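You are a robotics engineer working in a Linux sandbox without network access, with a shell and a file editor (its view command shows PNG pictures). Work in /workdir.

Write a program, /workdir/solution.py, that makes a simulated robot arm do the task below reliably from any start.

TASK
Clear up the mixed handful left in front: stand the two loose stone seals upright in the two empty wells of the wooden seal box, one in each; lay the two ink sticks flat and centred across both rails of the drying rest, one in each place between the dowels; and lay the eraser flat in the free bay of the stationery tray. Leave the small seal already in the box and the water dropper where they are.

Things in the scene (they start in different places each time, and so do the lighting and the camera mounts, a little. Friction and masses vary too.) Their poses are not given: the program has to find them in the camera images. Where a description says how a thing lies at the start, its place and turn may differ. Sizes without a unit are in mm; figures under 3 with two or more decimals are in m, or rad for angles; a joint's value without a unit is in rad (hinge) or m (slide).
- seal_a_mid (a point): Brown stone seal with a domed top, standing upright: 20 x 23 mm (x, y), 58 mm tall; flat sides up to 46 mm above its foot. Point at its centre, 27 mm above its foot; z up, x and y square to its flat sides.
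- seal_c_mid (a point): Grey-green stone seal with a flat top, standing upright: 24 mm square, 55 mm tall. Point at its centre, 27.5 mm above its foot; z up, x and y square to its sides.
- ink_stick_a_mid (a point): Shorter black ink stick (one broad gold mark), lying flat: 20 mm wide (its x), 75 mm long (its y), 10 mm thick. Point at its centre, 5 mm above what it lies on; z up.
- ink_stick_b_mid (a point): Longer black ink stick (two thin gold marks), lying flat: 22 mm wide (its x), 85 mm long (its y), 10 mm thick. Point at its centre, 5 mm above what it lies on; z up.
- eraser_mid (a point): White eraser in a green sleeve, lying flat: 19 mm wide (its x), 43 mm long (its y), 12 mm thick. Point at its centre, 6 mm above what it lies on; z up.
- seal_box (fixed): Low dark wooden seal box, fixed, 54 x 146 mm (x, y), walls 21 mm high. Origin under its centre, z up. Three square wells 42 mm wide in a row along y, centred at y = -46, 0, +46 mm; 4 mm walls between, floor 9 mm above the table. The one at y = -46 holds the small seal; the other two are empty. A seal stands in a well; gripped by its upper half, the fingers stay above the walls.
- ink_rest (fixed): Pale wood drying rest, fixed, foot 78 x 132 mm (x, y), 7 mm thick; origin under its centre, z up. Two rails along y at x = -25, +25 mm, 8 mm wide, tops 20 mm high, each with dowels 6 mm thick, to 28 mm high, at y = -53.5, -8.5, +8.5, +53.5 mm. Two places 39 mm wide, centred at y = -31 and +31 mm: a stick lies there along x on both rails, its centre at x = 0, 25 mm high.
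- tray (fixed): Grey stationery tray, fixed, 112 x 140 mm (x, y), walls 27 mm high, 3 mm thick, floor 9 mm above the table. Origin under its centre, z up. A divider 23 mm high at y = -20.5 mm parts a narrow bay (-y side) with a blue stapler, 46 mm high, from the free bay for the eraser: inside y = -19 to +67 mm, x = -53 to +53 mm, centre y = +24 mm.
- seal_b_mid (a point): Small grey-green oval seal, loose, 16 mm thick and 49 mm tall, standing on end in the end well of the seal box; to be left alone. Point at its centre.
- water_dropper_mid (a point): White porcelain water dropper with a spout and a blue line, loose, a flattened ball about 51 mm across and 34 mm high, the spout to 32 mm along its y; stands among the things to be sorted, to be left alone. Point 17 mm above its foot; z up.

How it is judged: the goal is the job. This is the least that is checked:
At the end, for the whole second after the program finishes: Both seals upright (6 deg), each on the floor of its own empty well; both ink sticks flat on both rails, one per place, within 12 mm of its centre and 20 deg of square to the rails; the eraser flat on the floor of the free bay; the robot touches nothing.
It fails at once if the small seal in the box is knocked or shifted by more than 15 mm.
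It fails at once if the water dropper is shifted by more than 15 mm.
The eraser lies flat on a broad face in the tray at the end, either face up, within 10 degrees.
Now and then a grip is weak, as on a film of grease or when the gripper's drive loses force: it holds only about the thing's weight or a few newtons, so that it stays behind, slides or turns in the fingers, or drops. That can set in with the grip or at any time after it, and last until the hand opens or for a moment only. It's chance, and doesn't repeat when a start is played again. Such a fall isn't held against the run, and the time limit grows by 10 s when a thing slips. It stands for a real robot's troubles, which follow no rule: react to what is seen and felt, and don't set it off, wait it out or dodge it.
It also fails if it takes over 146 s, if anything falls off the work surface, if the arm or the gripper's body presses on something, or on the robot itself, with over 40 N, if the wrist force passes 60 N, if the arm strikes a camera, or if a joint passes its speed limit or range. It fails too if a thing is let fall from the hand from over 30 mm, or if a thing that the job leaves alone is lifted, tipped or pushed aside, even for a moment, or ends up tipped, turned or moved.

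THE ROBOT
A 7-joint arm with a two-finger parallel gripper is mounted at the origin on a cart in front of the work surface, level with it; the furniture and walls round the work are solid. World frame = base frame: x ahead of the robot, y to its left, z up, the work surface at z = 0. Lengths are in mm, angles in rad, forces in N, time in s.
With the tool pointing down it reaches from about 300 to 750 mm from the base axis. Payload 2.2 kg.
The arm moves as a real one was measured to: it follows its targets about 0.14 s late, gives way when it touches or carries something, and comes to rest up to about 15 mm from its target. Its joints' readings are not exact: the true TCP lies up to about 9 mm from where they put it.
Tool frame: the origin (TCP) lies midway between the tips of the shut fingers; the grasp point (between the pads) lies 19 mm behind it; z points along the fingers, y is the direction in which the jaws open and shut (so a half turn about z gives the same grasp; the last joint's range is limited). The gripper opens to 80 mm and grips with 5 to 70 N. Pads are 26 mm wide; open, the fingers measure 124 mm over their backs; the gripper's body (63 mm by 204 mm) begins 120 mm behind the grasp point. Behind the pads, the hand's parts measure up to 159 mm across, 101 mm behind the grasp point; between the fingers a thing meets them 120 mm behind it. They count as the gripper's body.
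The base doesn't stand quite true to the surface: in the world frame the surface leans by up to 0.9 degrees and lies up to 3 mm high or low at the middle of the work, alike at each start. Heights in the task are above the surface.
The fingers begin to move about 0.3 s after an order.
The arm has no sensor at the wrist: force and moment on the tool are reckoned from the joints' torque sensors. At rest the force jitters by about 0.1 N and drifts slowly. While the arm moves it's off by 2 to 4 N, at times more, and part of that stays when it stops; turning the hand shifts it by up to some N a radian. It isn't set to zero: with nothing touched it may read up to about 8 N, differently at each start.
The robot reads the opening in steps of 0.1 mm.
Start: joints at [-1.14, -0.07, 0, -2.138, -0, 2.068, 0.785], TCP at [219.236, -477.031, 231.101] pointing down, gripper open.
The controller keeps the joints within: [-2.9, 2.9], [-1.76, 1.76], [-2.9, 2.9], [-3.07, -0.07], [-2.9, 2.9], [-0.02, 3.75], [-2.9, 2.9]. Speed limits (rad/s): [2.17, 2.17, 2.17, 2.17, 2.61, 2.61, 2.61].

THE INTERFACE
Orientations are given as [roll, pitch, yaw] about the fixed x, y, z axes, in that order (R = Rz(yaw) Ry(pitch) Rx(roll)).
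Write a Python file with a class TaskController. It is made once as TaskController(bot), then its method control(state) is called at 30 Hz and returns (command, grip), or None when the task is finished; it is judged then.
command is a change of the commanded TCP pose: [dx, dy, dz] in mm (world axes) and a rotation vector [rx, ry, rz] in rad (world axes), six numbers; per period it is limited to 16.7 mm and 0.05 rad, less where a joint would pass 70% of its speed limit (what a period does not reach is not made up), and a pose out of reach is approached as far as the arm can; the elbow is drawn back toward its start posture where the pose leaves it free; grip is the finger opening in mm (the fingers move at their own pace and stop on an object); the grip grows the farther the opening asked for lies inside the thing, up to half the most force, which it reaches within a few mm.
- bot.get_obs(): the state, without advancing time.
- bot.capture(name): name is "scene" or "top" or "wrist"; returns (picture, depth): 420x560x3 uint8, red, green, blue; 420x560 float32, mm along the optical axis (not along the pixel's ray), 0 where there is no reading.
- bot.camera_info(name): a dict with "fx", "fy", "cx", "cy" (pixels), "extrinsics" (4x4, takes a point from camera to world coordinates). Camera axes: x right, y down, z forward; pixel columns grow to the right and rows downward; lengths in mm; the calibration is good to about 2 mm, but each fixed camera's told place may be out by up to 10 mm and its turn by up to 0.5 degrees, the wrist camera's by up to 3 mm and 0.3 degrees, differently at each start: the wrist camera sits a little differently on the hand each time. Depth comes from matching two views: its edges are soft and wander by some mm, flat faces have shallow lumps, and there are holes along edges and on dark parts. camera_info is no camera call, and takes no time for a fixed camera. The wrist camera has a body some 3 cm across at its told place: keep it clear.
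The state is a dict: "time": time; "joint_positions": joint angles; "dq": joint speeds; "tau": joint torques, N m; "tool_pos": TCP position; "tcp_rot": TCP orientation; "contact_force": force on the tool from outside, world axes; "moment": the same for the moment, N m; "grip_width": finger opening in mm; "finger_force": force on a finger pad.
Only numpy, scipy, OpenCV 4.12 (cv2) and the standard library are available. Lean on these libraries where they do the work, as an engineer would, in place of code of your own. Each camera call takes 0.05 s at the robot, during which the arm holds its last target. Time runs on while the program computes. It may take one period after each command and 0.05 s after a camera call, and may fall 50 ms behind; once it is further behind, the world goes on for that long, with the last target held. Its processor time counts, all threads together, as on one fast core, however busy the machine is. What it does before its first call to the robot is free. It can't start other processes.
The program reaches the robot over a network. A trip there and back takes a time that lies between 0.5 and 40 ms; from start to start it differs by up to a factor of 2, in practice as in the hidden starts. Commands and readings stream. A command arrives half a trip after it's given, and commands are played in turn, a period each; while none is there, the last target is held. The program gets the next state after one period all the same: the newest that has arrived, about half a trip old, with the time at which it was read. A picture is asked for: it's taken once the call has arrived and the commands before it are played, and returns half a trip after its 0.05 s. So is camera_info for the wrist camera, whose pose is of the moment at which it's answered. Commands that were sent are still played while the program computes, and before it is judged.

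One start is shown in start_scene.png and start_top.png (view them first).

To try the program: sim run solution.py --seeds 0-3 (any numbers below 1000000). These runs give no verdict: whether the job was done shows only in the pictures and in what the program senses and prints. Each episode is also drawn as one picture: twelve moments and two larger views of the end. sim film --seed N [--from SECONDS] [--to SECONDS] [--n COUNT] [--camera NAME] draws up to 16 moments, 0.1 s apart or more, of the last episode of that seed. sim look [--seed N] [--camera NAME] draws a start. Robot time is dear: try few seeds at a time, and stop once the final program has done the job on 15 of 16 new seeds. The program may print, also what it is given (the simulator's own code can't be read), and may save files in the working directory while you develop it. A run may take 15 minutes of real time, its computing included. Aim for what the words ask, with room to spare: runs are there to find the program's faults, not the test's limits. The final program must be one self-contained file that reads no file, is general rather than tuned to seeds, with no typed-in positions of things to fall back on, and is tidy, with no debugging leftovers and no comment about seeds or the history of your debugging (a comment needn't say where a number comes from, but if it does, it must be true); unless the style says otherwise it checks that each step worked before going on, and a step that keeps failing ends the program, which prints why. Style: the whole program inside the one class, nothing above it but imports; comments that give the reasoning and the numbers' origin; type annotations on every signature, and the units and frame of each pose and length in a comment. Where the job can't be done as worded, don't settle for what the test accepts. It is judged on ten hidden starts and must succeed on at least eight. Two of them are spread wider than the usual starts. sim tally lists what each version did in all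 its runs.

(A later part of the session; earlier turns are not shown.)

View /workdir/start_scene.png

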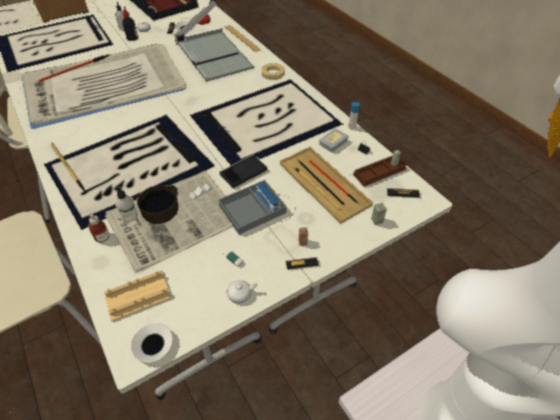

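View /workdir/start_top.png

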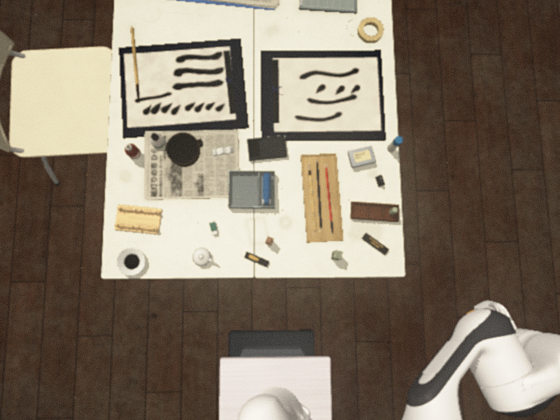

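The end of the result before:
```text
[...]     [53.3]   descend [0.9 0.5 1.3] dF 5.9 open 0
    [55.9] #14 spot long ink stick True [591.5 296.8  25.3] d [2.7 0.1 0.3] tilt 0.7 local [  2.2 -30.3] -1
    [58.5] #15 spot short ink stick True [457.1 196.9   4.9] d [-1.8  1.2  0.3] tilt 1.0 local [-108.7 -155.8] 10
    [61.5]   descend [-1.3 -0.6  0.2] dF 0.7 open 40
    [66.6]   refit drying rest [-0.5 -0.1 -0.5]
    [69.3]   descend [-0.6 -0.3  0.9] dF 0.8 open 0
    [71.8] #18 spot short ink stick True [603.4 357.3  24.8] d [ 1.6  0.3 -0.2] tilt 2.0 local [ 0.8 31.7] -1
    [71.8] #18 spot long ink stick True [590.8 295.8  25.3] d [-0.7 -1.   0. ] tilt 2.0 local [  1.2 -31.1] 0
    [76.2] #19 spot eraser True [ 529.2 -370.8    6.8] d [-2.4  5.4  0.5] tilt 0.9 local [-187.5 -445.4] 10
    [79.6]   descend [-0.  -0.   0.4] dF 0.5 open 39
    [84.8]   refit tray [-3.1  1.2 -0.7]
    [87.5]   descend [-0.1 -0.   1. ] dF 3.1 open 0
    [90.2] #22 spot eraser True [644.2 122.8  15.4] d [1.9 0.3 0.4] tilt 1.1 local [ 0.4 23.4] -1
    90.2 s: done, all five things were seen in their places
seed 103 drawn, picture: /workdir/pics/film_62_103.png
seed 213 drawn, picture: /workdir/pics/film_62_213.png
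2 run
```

```bash
cd /workdir && awk 'length>120' solution.py | wc -l; md5sum solution.py; sim run solution.py --seeds 300-303 2>&1 | tail -40
```

```bash
cd /workdir && cat solution.py | head -520
```

```text
0
da6904788fb6825b98f949f12dc5f14c  solution.py
seed 300: ran (87.24 s, 2.58 s of it while the program computed)
  peaks (forces smoothed over 0.04 s; joint_speed as a share of its limit): {'wrist_N': 4.51, 'joint_speed': 0.57}
  printed:
    85.7 s: done, all five things were seen in their places
seed 301: ran (92.86 s, 2.78 s of it while the program computed)
  peaks (forces smoothed over 0.04 s; joint_speed as a share of its limit): {'wrist_N': 5.81, 'joint_speed': 0.44}
  printed:
    91.4 s: done, all five things were seen in their places
seed 302: ran (91.11 s, 2.77 s of it while the program computed)
  peaks (forces smoothed over 0.04 s; joint_speed as a share of its limit): {'wrist_N': 3.73, 'joint_speed': 0.58}
  printed:
    89.6 s: done, all five things were seen in their places
seed 303: ran (94.36 s, 2.8 s of it while the program computed)
  peaks (forces smoothed over 0.04 s; joint_speed as a share of its limit): {'wrist_N': 3.36, 'joint_speed': 0.58}
  printed:
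    49.4 s: long ink stick: it slipped out of the fingers
    92.9 s: done, all five things were seen in their places
seed 300 drawn, picture: /workdir/pics/film_66_300.png
seed 301 drawn, picture: /workdir/pics/film_66_301.png
seed 302 drawn, picture: /workdir/pics/film_66_302.png
seed 303 drawn, picture: /workdir/pics/film_66_303.png
4 run
```

```text
from collections import deque
from dataclasses import dataclass, field
from typing import Any, Generator, Optional, Sequence

import cv2
import numpy as np
from scipy import ndimage
from scipy.optimize import least_squares, linear_sum_assignment
from scipy.spatial.transform import Rotation


class TaskController:
    """Puts two seals, two ink sticks and an eraser away, guided by the wrist camera.

    The table is surveyed once. Then each thing is looked at from close by, gripped, checked in
    the hand, carried, set down and checked where it lies. Every pick and every put is aimed
    from a picture taken just above it, so the error of the joints' readings cancels. A thing
    that is lost, or lies badly, is searched for and picked up again.

    Lengths are in mm, angles in rad, times in s, forces in N. Frames:
      world  the robot's base frame, as the joints' readings give it;
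      table  world x and y, with z the height above the surface seen in the latest picture;
      hand   origin at the TCP, z up the fingers, x toward the camera, y along the jaws' travel.
    A "pose" is [x, y, z, yaw, pitch, roll]: the TCP in the world frame, and the hand frame's
    "angles", Rz(yaw) Ry(pitch) Rx(roll). With no pitch or roll the fingers point straight down.
    """

    Steps = Generator[None, None, Any]  # a routine that yields once per control period

    PERIOD = 1 / 30
    # Servo. Joint friction leaves the arm some 5 mm off its target; these gains brought that
    # down to about 1 mm in trials, while twice the proportional gain made the arm ring.
    GAIN_I = 4.0  # 1/s
    GAIN_P = 0.6
    TRIM_LIMIT = np.array([22.0, 22.0, 22.0, 0.12, 0.12, 0.12])  # world; 15 N in contact, at 0.7 N/mm
    TOUCH = 5.0  # N; the force that counts as contact: above the 2 to 4 N error of a moving arm
    SHUT = 2.5  # an opening under this means empty fingers; they read 0.5 when shut
    TRAVEL_Z = 100.0  # table; fingertips well over the tallest thing (a seal in its well, 67)
    # World poses. From this height the camera sees the table from its near edge out to the
    # limit of reach, and the three views overlap by half.
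    SURVEY = [(505.0, y, 375.0, 0.0, 0.0, 0.0) for y in (-220.0, 50.0, 300.0)]
    # The height map covers all of the table that is within reach.
    MAP_CORNER = np.array([300.0, -560.0])  # table x, y
    MAP_SHAPE = (260, 590)
    CELL = 2.0  # mm
    REACH = 790.0  # from the base axis: the arm's 750, and half an ink stick
    ATTEMPTS = 6  # grips per thing; righting a fallen one takes up to three
    MAX_TILT = 0.8  # of the hand: its body and the camera then still clear the table by 30 mm
    # The arm's kinematics (Franka's modified DH table: a, d, alpha), flange to TCP included.
    LINKS = [(0, 333, 0), (0, 0, -np.pi / 2), (0, 316, np.pi / 2), (82.5, 0, np.pi / 2),
             (-82.5, 384, -np.pi / 2), (0, 0, np.pi / 2), (88, 312.3, np.pi / 2)]
    JOINT_MIN = np.array([-2.9, -1.76, -2.9, -3.07, -2.9, -0.02, -2.9])
    JOINT_MAX = np.array([2.9, 1.76, 2.9, -0.07, 2.9, 3.75, 2.9])
    JOINT_SPEED = np.array([2.17, 2.17, 2.17, 2.17, 2.61, 2.61, 2.61])

    class Failure(Exception):
        """The job cannot go on."""

    class Retry(Exception):
        """This attempt went wrong, and the hand is empty."""

    @dataclass(eq=False)
    class Fixture:
        name: str
        size: tuple[float, float]  # footprint, own x and y
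        blocks: list[tuple[float, ...]]  # own frame: centre x, y, size x, y, top; later ones win
        places: list[float]  # own y of each place to fill (own x is 0), in filling order
        floor: float  # table z on which a thing comes to lie
        turn: float  # hand yaw, from the fixture's, that leaves the fingers room
        pose: np.ndarray = field(default_factory=lambda: np.zeros(3))  # table x, y, yaw

    @dataclass(eq=False)
    class Thing:
        name: str
        colour: str
        size: np.ndarray  # along its own x, y, z
        home: "TaskController.Fixture"
        dome: float = 0.0  # how much of its height is a dome
        centre: np.ndarray = field(default_factory=lambda: np.zeros(3))  # table frame
        axes: np.ndarray = field(default_factory=lambda: np.eye(3))  # own frame to table frame
        foot: np.ndarray = field(default_factory=lambda: np.zeros(2))  # table x, y, nearer its foot than its top
        place: Optional[float] = None  # the place of its fixture that it fills

        @property
        def is_seal(self) -> bool:
            """Seals stand on end, and have a right way up; the other things lie flat."""
            return bool(self.size[2] > self.size[1])

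    @dataclass
    class Hold:
        thing: "TaskController.Thing"
        axes: np.ndarray  # own frame to hand frame, leaving out the pitch below
        centre: np.ndarray  # hand frame
        pitch: float  # how far it is turned in the hand, about the hand's y

    @dataclass
    class View:
        points: np.ndarray  # table frame, without the hand and what it holds
        colours: np.ndarray  # of the points, as shares of the table's white
        sights: np.ndarray  # table frame, from each point toward the camera, per mm of rise
        gripped: np.ndarray  # hand frame, the points between the fingers

        def only(self, chosen: np.ndarray) -> "TaskController.View":
            return type(self)(self.points[chosen], self.colours[chosen], self.sights[chosen], self.gripped)

    # ------------------------------------------------------------------ set-up and servo

    def __init__(self, bot: Any) -> None:
        self.bot = bot
        # Sizes are the task's; those of the small seal and the stapler are rough, read off
        # height maps. The middle well comes first, so no seal is carried past a placed one.
        box = self.Fixture("seal box", (54, 146), [
            (0, 0, 54, 146, 21), *[(0, y, 42, 42, 9) for y in (-46, 0, 46)],
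            (0, -46, 22, 22, 58)], [0.0, 46.0], 9.0, np.pi / 2)
        rest = self.Fixture("drying rest", (78, 132), [
            (0, 0, 78, 132, 7), *[(x, 0, 8, 128, 20) for x in (-25, 25)],
            *[(x, y, 6, 6, 28) for x in (-25, 25) for y in (-53.5, -8.5, 8.5, 53.5)]],
            [-31.0, 31.0], 20.0, 0.0)
        tray = self.Fixture("tray", (112, 140), [
            (0, 0, 112, 140, 27), (0, 0, 106, 134, 9), (0, -20.5, 106, 3, 23),
            (0, -44, 94, 22, 42)], [24.0], 9.0, 0.0)
        self.fixtures = [box, rest, tray]
        self.reliefs = {f.name: self._relief(f) for f in self.fixtures}
        # The seals go first: they are the only things tall enough to hinder the others' grips.
        self.things = [
            self.Thing("grey-green seal", "grey", np.array([24.0, 24.0, 55.0]), box),
            self.Thing("brown seal", "brown", np.array([20.0, 23.0, 58.0]), box, dome=12.0),
            self.Thing("long ink stick", "black", np.array([22.0, 85.0, 10.0]), rest),
            self.Thing("short ink stick", "black", np.array([20.0, 75.0, 10.0]), rest),
            self.Thing("eraser", "green", np.array([19.0, 43.0, 12.0]), tray)]
        self.cells = self.MAP_CORNER + self.CELL * (np.moveaxis(np.indices(self.MAP_SHAPE), 0, 2) + 0.5)
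        self.clutter = np.zeros(self.MAP_SHAPE, np.float32)  # heights, less things and fixtures
        self.off_table = np.zeros(self.MAP_SHAPE, bool)
        self.surface = np.zeros(3)  # world z of the table = surface . (x, y, 1)
        self.camera_shift = 0.0  # hand y; the error in the wrist camera's told place
        self.hold: Optional[TaskController.Hold] = None
        self.grip = 80.0

        self.state = bot.get_obs()
        self.start_joints = np.array(self.state["joint_positions"])
        self.pose = np.array([*self.state["tool_pos"], self.state["tcp_rot"][2], 0.0, 0.0])  # wanted
        self.recent = deque([self.pose.copy()] * 10, maxlen=10)
        self.sent = (self.pose[:3].copy(), Rotation.from_euler("xyz", self.state["tcp_rot"]))
        self.trim = np.zeros(6)  # world; the servo's integral term
        self.integrating = True
        self.job = self._job()

    def control(self, state: dict) -> Optional[tuple[np.ndarray, float]]:
        """Runs the job for one period. Returns the TCP's change (world) and the opening."""
        self.state = state
        try:
            next(self.job)
        except StopIteration:
            return None
        return self._servo(), self.grip

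    def _servo(self) -> np.ndarray:
        """The command (world frame) that makes the arm follow self.pose in spite of friction."""
        self.recent.append(self.pose.copy())
        recent = np.array(self.recent)
        error = self._error(recent[:-2].mean(axis=0))  # the arm is due there now, 0.2 s late
        # In a fast move the error is mostly lag, which must not be trimmed out.
        speed = self._distance(recent[-1] - recent[0]) / (9 * self.PERIOD)
        error /= 1 + (speed / 120) ** 2
        if self.integrating:
            self.trim = np.clip(self.trim + self.GAIN_I * self.PERIOD * error,
                                -self.TRIM_LIMIT, self.TRIM_LIMIT)
        offset = self.trim + self.GAIN_P * np.clip(error, -self.TRIM_LIMIT, self.TRIM_LIMIT)
        position = self.pose[:3] + offset[:3]
        rotation = Rotation.from_rotvec(offset[3:]) * self._tool_rotation(self.pose)
        command = np.r_[position - self.sent[0], (rotation * self.sent[1].inv()).as_rotvec()]
        # Stay inside the controller's limits per period, for it drops whatever is beyond them.
        command /= max(1.0, np.linalg.norm(command[:3]) / 16.5, np.linalg.norm(command[3:]) / 0.049)
        self.sent = (self.sent[0] + command[:3], Rotation.from_rotvec(command[3:]) * self.sent[1])
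        return command

    def _error(self, pose: np.ndarray) -> np.ndarray:
        """Shift and rotation vector (world frame) from the arm's reading to the pose."""
        read = Rotation.from_euler("xyz", self.state["tcp_rot"])
        return np.r_[pose[:3] - self.state["tool_pos"], (self._tool_rotation(pose) * read.inv()).as_rotvec()]

    @staticmethod
    def _tool_rotation(pose: np.ndarray) -> Rotation:
        """The robot's tool frame (world) at a pose: the hand frame, half turned about its x."""
        return Rotation.from_euler("xyz", [np.pi + pose[5], pose[4], pose[3]])

    @staticmethod
    def _turn(yaw: float, pitch: float = 0.0, roll: float = 0.0) -> np.ndarray:
        """Rz(yaw) Ry(pitch) Rx(roll)."""
        return Rotation.from_euler("xyz", [roll, pitch, yaw]).as_matrix()

    @staticmethod
    def _distance(change: np.ndarray) -> float:
        """Size of a change of pose, in mm; a radian counts as 250 mm."""
        return float(np.linalg.norm(change * [1, 1, 1, 250, 250, 250]))

    def _pose_at(self, point: Sequence[float], yaw: float, pitch: float = 0.0, roll: float = 0.0) -> np.ndarray:
        """The pose that has the TCP at a point of the table frame."""
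        x, y, height = point
        return np.array([x, y, height + self.surface @ (x, y, 1), yaw, pitch, roll])

    def _tip_height(self) -> float:
        """Table z of the wanted TCP."""
        return float(self.pose[2] - self.surface @ (*self.pose[:2], 1))

    def _joint_path(self, poses: np.ndarray) -> np.ndarray:
        """The joint angles with which the arm will pass through closely spaced poses."""
        joints, path = np.array(self.state["joint_positions"]), []
        for pose in [poses[0], *poses]:  # the first one twice, as the arm may still lag behind it
            frame, origins, axes = np.eye(4), [], []
            for (a, d, alpha), angle in zip(self.LINKS, joints):
                c, s, ca, sa = np.cos(angle), np.sin(angle), np.cos(alpha), np.sin(alpha)
                frame = frame @ [[c, -s, 0, a], [s * ca, c * ca, -sa, -d * sa],
                                 [s * sa, c * sa, ca, d * ca], [0, 0, 0, 1]]
                origins.append(frame[:3, 3])
                axes.append(frame[:3, 2])
            jacobian = np.vstack([np.cross(axes, frame[:3, 3] - np.array(origins)).T, np.array(axes).T])
            tool = Rotation.from_matrix(frame[:3, :3] @ self._turn(-np.pi / 4))
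            error = np.r_[pose[:3] - frame[:3, 3], (self._tool_rotation(pose) * tool.inv()).as_rotvec()]
            # Like the controller, draw the elbow back toward its start posture.
            drift = 0.05 * (self.start_joints - joints)
            step = drift + np.linalg.pinv(jacobian) @ (error - jacobian @ drift)
            joints = joints + step / max(1.0, np.abs(step).max() / 0.4)  # bounded at a singularity
            path.append(joints)
        return np.array(path[1:])

    def _reachable(self, poses: Sequence[np.ndarray]) -> bool:
        """Whether the arm can go from where it is through the poses, well inside its joint range."""
        path = self._joint_path(np.vstack([np.linspace(a, b, 2 + int(self._distance(b - a) / 25))
                                           for a, b in zip([self.pose, *poses], poses)]))
        # With joint 4 within 0.25 rad of its lower limit the controller swings the elbow round,
        # so all joints get that margin. With it above -0.95 the arm is nearly stretched out.
        return bool(np.all((path > self.JOINT_MIN + 0.28) & (path < self.JOINT_MAX - 0.28))
                    and path[:, 3].max() < -0.95)

    # ------------------------------------------------------------------ motion

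    def _tick(self) -> Steps:
        """Lets one period pass. Fingers that have run shut have lost what they held."""
        yield
        if self.hold and self.state["grip_width"] < self.SHUT:
            # It left the hand some 0.25 s ago. A seal that topples is taken to fall onward.
            here = self.state["tool_pos"][:2]
            velocity = (self.recent[-1] - self.recent[0])[:2] / (9 * self.PERIOD)
            self.hold.thing.centre = np.array([*(here - 0.1 * velocity), 0.0])
            self.hold.thing.foot = here - 0.7 * velocity
            self.hold = None
            raise self.Retry("it slipped out of the fingers")

    @staticmethod
    def _curve(start: np.ndarray, via: np.ndarray, end: np.ndarray, count: int) -> np.ndarray:
        """Points along a quadratic Bezier curve, in the frame of its three points."""
        share = np.linspace(0, 1, count)[:, None]
        return (1 - share) ** 2 * start + 2 * share * (1 - share) * via + share ** 2 * end

    def _move(self, goal: np.ndarray, speed: float) -> Steps:
        """Straight move to a pose, at a top speed in mm/s."""
        yield from self._follow(np.linspace(self.pose, goal, 21), speed)

    def _follow(self, path: np.ndarray, speed: float) -> Steps:
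        """Smooth move through closely spaced poses, at a top speed in mm/s."""
        steps = np.diff(path, axis=0)
        # Least time for each stretch. The controller drops what exceeds 1.5 rad/s at the tool or
        # 70 % of a joint's speed limit, so both are kept some way below that.
        along = np.cumsum([0.0, *np.max([
            np.linalg.norm(steps[:, :3], axis=1) / speed + 1e-6, np.linalg.norm(steps[:, 3:], axis=1) / 1.35,
< truncated lines 267-271 >
... + int(duration / self.PERIOD))[1:]:
            self.pose = np.array([np.interp(t * t * (3 - 2 * t) * along[-1], along, part) for part in path.T])
            yield from self._tick()

    def _settle(self, tolerance: float) -> Steps:
        """Waits in the air for rest within a tolerance (mm). Returns whether it came near that."""
        for _ in range(8):  # the arm's lag
            yield from self._tick()
        for _ in range(40):
            error = self._error(self.pose)[:3] / [1, 1, 3]  # height matters least here
            if np.linalg.norm(error) < tolerance and np.abs(self.state["dq"]).max() < 0.04:
                break
            yield from self._tick()
        # What the trim has had to make up in free air is no pressure on anything: it is booked
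        # as sent, so that the trim's limit counts from here.
        self.sent = (self.sent[0] - self.trim[:3], Rotation.from_rotvec(-self.trim[3:]) * self.sent[1])
        self.trim = np.zeros(6)
        return bool(np.linalg.norm(error) < tolerance + 3)

    def _rise(self, height: float, speed: float = 250.0) -> Steps:
        """Straight up until the TCP is at least at this table z."""
        if height > self._tip_height() + 1:
            yield from self._move(self.pose + [0, 0, height - self._tip_height(), 0, 0, 0], speed)

    def _travel(self, goal: np.ndarray) -> Steps:
        """Empty-handed move, over everything, to a pose at or above the travel height."""
        yield from self._rise(self.TRAVEL_Z - 15)
        yield from self._move(goal, 450)
        yield from self._settle(8)

    def _descend(self, goal: np.ndarray) -> Steps:
        """Goes down to a pose and stops early on contact. Returns the mm it stayed above it."""
        start, forces = self.pose.copy(), deque(maxlen=3)
        length = max(np.linalg.norm(goal[:3] - start[:3]), 1e-3)
        zero, gone, speed, waited = self.state["contact_force"][2], 0.0, 0.0, 0.0
        self.integrating = True
        while waited < 0.8:
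            # Slow near the end, so that the servo has caught up and a touch is soft.
            speed = min(speed + 300 * self.PERIOD, 80, 9 + 2.5 * (length - gone))
            gone = min(length, gone + speed * self.PERIOD)
            self.pose = start + (goal - start) * gone / length
            yield from self._tick()
            forces.append(self.state["contact_force"][2] - zero)
            error = self._error(goal)
            # Far from the end only a real obstacle can be met, and the arm's error is larger.
            if min(forces) > (self.TOUCH if error[2] > -4 else 1.6 * self.TOUCH):
                self.pose[2] = self.state["tool_pos"][2]
                self.trim[2] += 0.6 * self.TOUCH  # takes most of the pressure off, at 0.7 N/mm
                self.recent.extend([self.pose.copy()] * 10)
                break
            if gone == length:
                waited += self.PERIOD
                if error[2] > -0.7 and np.linalg.norm(error[:2]) < 1.5:
                    break
        self.integrating = False  # it must not wind up against whatever is touched down there
        return float(self.state["tool_pos"][2] - goal[2])

    def _fingers(self, opening: float) -> Steps:
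        """Orders an opening (mm) and waits until the fingers have stopped."""
        self.grip = opening
        before, widths = self.state["grip_width"], deque(maxlen=4)
        for _ in range(round(2.0 / self.PERIOD)):  # they start 0.3 s late, and cross 100 mm in 1 s
            yield from self._tick()
            widths.append(self.state["grip_width"])
            if abs(widths[-1] - before) > 2 and len(widths) == 4 and np.ptp(widths) < 0.5:
                return

    # ------------------------------------------------------------------ pictures and maps

    def _look(self) -> View:
        """Takes a wrist picture, finds the table's surface in it and returns its points."""
        picture, depth = self.bot.capture("wrist")
        info, state = self.bot.camera_info("wrist"), self.bot.get_obs()
        # Small holes (edges, black parts) take their nearest reading; then smooth the noise.
        gap, nearest = ndimage.distance_transform_edt(depth == 0, return_indices=True)
        depth = cv2.medianBlur(depth[tuple(nearest)], 5)
        rows, columns = np.indices(depth.shape, np.float32)
        rays = np.dstack([(columns - info["cx"]) / info["fx"], (rows - info["cy"]) / info["fy"],
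                          np.ones_like(depth)])
        to_world = Rotation.from_euler("xyz", state["tcp_rot"]).as_matrix() * [1, -1, -1]
        camera = np.asarray(info["extrinsics"])
        world = ((rays * depth[..., None]).reshape(-1, 3) @ camera[:3, :3].T
                 + camera[:3, 3] - self.camera_shift * to_world[:, 1])
        hand = (world - state["tool_pos"]) @ to_world
        valid = gap.ravel() < 6

        # The hand's own pixels, and a rim of mixed readings round them, are not the scene.
        across, half = np.abs(hand[:, 1]), state["grip_width"] / 2
        own = (hand[:, 2] > -5) & (np.abs(hand[:, 0]) < 18) & (across < half + 45) & (across > half - 5)
        between = np.zeros_like(own)
        if self.hold:
            between = (across < half + 4) & (np.abs(hand[:, 0]) < 60) & (hand[:, 2] > -self._overhang() - 12)
        own = cv2.dilate((own | between).reshape(depth.shape).astype(np.uint8), np.ones((11, 11))).ravel() > 0
        scene = valid & ~own & (np.abs(world[:, 2]) < 120) & (world[:, 0] > self.MAP_CORNER[0])
        points, colours = world[scene], picture.reshape(-1, 3)[scene]
        sights = camera[:3, 3] - points

        # The table is the lowest large plane: points on paper or things are dropped sooner than
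        # those below the fit.
        sample = np.flatnonzero(np.abs(points[:, 2]) < 18)[::23]
        if len(sample) < 200:
            raise self.Failure("the wrist camera does not see the table")
        design, z = np.c_[points[sample, :2], np.ones(len(sample))], points[sample, 2]
        inliers = np.ones(len(sample), bool)
        for above in (4, 2.5, 1.5, 1, 0.8, 0.8, 0.8):
            self.surface = np.linalg.lstsq(design[inliers], z[inliers], rcond=None)[0]
            height = z - design @ self.surface
            inliers = (height < above) & (height > -2.5 * above)
        points[:, 2] -= points[:, :2] @ self.surface[:2] + self.surface[2]
        white = np.percentile(colours[sample[inliers]], 75, axis=0)
        if self.hold:  # the scene shows through the gap between the fingers as well
            seen = world[between]
            ground = self._obstacles(self.hold.thing, 8)[self._cell(seen)]
            between[between] = seen[:, 2] - seen[:, :2] @ self.surface[:2] - self.surface[2] > ground + 6
        else:
            between = (hand[:, 2] > 10) & (hand[:, 2] < 60) & (np.abs(hand[:, 0]) < 7)
        return self.View(points, colours / white, sights / sights[:, 2:], hand[valid & between])

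    def _calibrate(self, view: View) -> None:
        """Corrects the camera's place: the open fingers' inner faces lie evenly about hand y = 0."""
        y = view.gripped[:, 1]
        half = self.state["grip_width"] / 2
        sides = [y[np.abs(y - face) < 6] for face in (-half, half)]
        if min(map(len, sides)) > 50:
            self.camera_shift += float(np.median(sides[0]) + np.median(sides[1])) / 2

    def _cell(self, xy: np.ndarray) -> tuple[np.ndarray, np.ndarray]:
        """Map indices of table points; those outside the map go to its border."""
        index = np.floor((xy[..., :2] - self.MAP_CORNER) / self.CELL).astype(int)
        index = np.clip(index, 0, np.array(self.MAP_SHAPE) - 1)
        return index[..., 0], index[..., 1]

    def _height_map(self, points: np.ndarray) -> np.ndarray:
        """Greatest table z in each cell; -99 where nothing was seen."""
        heights = np.full(self.MAP_SHAPE, -99, np.float32)
        np.maximum.at(heights, self._cell(points), points[:, 2].astype(np.float32))
        return np.where(heights > -99, heights, cv2.morphologyEx(heights, cv2.MORPH_CLOSE, np.ones((3, 3))))

    def _grown(self, image: np.ndarray, radius: float) -> np.ndarray:
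        """A map in which everything is wider by the radius (mm)."""
        size = 2 * round(radius / self.CELL) + 1
        return cv2.dilate(image, cv2.getStructuringElement(cv2.MORPH_ELLIPSE, (size, size)))

    def _survey(self) -> Steps:
        """Looks over the whole table; each strip is taken from the view most nearly above it."""
        views = []
        self.grip = 80.0
        for pose in sorted(self.SURVEY, key=lambda p: p[1] * -np.sign(self.pose[1])):
            yield from self._travel(np.array(pose))
            views.append((pose[1], self._look()))
        return self._merge(views)

    def _merge(self, views: list[tuple[float, View]]) -> View:
        """One view from several, each given with the world y it was taken from."""
        seen = [self._height_map(view.points) > -99 for _, view in views]
        best = np.argmin([np.where(s, np.abs(self.cells[..., 1] - y), 1e9)
                          for (y, _), s in zip(views, seen)], axis=0)
        parts = [view.only(best[self._cell(view.points)] == i) for i, (_, view) in enumerate(views)]
        return self.View(np.vstack([part.points for part in parts]), np.vstack([part.colours for part in parts]),
                         np.vstack([part.sights for part in parts]), parts[0].gripped)

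    # ------------------------------------------------------------------ fixtures

    @staticmethod
    def _relief(fixture: Fixture) -> tuple[np.ndarray, np.ndarray]:
        """A fixture's heights at 1 mm per cell, own origin at (110, 110): sharp, and as seen."""
        x, y = np.indices((221, 221)) - 110
        relief = np.zeros(x.shape)
        for cx, cy, sx, sy, top in fixture.blocks:
            cover = np.clip(sx / 2 - np.abs(x - cx) + 0.5, 0, 1) * np.clip(sy / 2 - np.abs(y - cy) + 0.5, 0, 1)
            relief += cover * (top - relief)
        return relief, cv2.GaussianBlur(relief, (0, 0), 2.0)

    @staticmethod
    def _local(xy: np.ndarray, pose: np.ndarray) -> np.ndarray:
        """Table x, y in the frame of a fixture at a pose (table x, y, yaw)."""
        c, s = np.cos(pose[2]), np.sin(pose[2])
        return (xy[..., :2] - pose[:2]) @ [[c, -s], [s, c]]

    def _relief_at(self, relief: np.ndarray, xy: np.ndarray, pose: np.ndarray) -> np.ndarray:
        """Heights at table x, y of a relief that stands at a pose (table x, y, yaw)."""
        return ndimage.map_coordinates(relief, np.moveaxis(self._local(xy, pose) + 110, -1, 0), order=1)

    def _find_fixture(self, fixture: Fixture, heights: np.ndarray) -> None:
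        """Matches the fixture's relief to the height map, at every place and turn."""
        coarse = cv2.resize(np.clip(heights, 0, 70), None, fx=0.5, fy=0.5, interpolation=cv2.INTER_AREA)
        relief = cv2.GaussianBlur(self.reliefs[fixture.name][0], (0, 0), 3.0)
        step = 2 * self.CELL
        grid = (np.moveaxis(np.indices((51, 51)), 0, 2) - 25) * step
        coarse = cv2.copyMakeBorder(coarse, 25, 25, 25, 25, cv2.BORDER_CONSTANT)
        best = np.inf
        for yaw in np.radians(np.arange(-180, 180, 6)):
            pose = np.array([0, 0, yaw])
            template = self._relief_at(relief, grid, pose).astype(np.float32)
            mask = np.all(np.abs(self._local(grid, pose)) < np.array(fixture.size) / 2 + 8, axis=2)
            # Sum of squared differences under the mask, as a share of the relief's own.
            misfit = (cv2.matchTemplate(coarse ** 2, mask.astype(np.float32), cv2.TM_CCORR)
                      - 2 * cv2.matchTemplate(coarse, template, cv2.TM_CCORR)) / np.sum(template ** 2) + 1
            if misfit.min() < best:
                best = misfit.min()
                index = np.array(np.unravel_index(misfit.argmin(), misfit.shape))
                fixture.pose = np.r_[self.MAP_CORNER + (index + 0.5) * step, yaw]
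        if best > 0.35:  # true matches came out at about 0.1 or less
            raise self.Failure(f"the {fixture.name} was not found")

    def _refit_fixture(self, fixture: Fixture, view: View) -> None:
        """Refines the fixture's pose on the part of it that the view shows."""
        near = np.all(np.abs(self._local(view.points, fixture.pose)) < np.array(fixture.size) / 2 + 10, axis=1)
        view = view.only(near & (view.points[:, 2] < 30))
        for thing in self.things:  # things on it, and the smeared depth behind them, are left out
            if not self.hold or thing is not self.hold.thing:
                for rise in np.linspace(0, thing.size[2], 4):
                    view = view.only(~self._covers(thing, view.points + rise * view.sights, 5))
        points = view.points
        if len(points) < 300:
            return
        points = points[::1 + len(points) // 3000]
        relief, known = self.reliefs[fixture.name][1], fixture.pose

        def misfit(change: np.ndarray) -> np.ndarray:  # table x, y, yaw (as mm at 60 mm), z
            pose = known + change[:3] / [1, 1, 60]
            # The last terms hold on to the known pose wherever the view leaves it open.
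            return np.r_[points[:, 2] - change[3] - self._relief_at(relief, points, pose), 0.5 * change]

        change = least_squares(misfit, np.zeros(4), loss="soft_l1", f_scale=1.5, x_scale=3.0, max_nfev=25, ftol=1e-4).x
        fixture.pose = known + change[:3] / [1, 1, 60]

    def _place_point(self, fixture: Fixture, place: float) -> np.ndarray:
        """Table x, y of one of a fixture's places."""
        return fixture.pose[:2] + self._turn(fixture.pose[2])[:2, 1] * place

    def _obstacles(self, but: Optional[Thing] = None, margin: float = 0.0) -> np.ndarray:
        """Height map of all that is known but one thing, widened by a margin (mm)."""
        heights = np.zeros(self.MAP_SHAPE, np.float32)
        for fixture in self.fixtures:
            window = self._window(fixture.pose, 100)
            relief = self._relief_at(self.reliefs[fixture.name][0], self.cells[window], fixture.pose)
            heights[window] = np.maximum(heights[window], relief)
        for thing in self.things:
            if thing is not but:
                window = self._window(thing.centre, 50)
                top = thing.centre[2] + np.abs(thing.axes[2]) @ thing.size / 2
                heights[window] = np.maximum(heights[window], top * self._covers(thing, self.cells[window], 1))
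        # The clutter is known only from the survey, a few mm less exactly than the rest.
        return np.maximum(self._grown(heights, margin), self._grown(self.clutter, 1.5 * margin))

    def _window(self, xy: np.ndarray, radius: float) -> tuple[slice, slice]:
        """The map's cells within a radius (mm) of table x, y, as a square."""
        low, high = self._cell(xy[:2] - radius), self._cell(xy[:2] + radius)
        return slice(low[0], high[0] + 1), slice(low[1], high[1] + 1)
```

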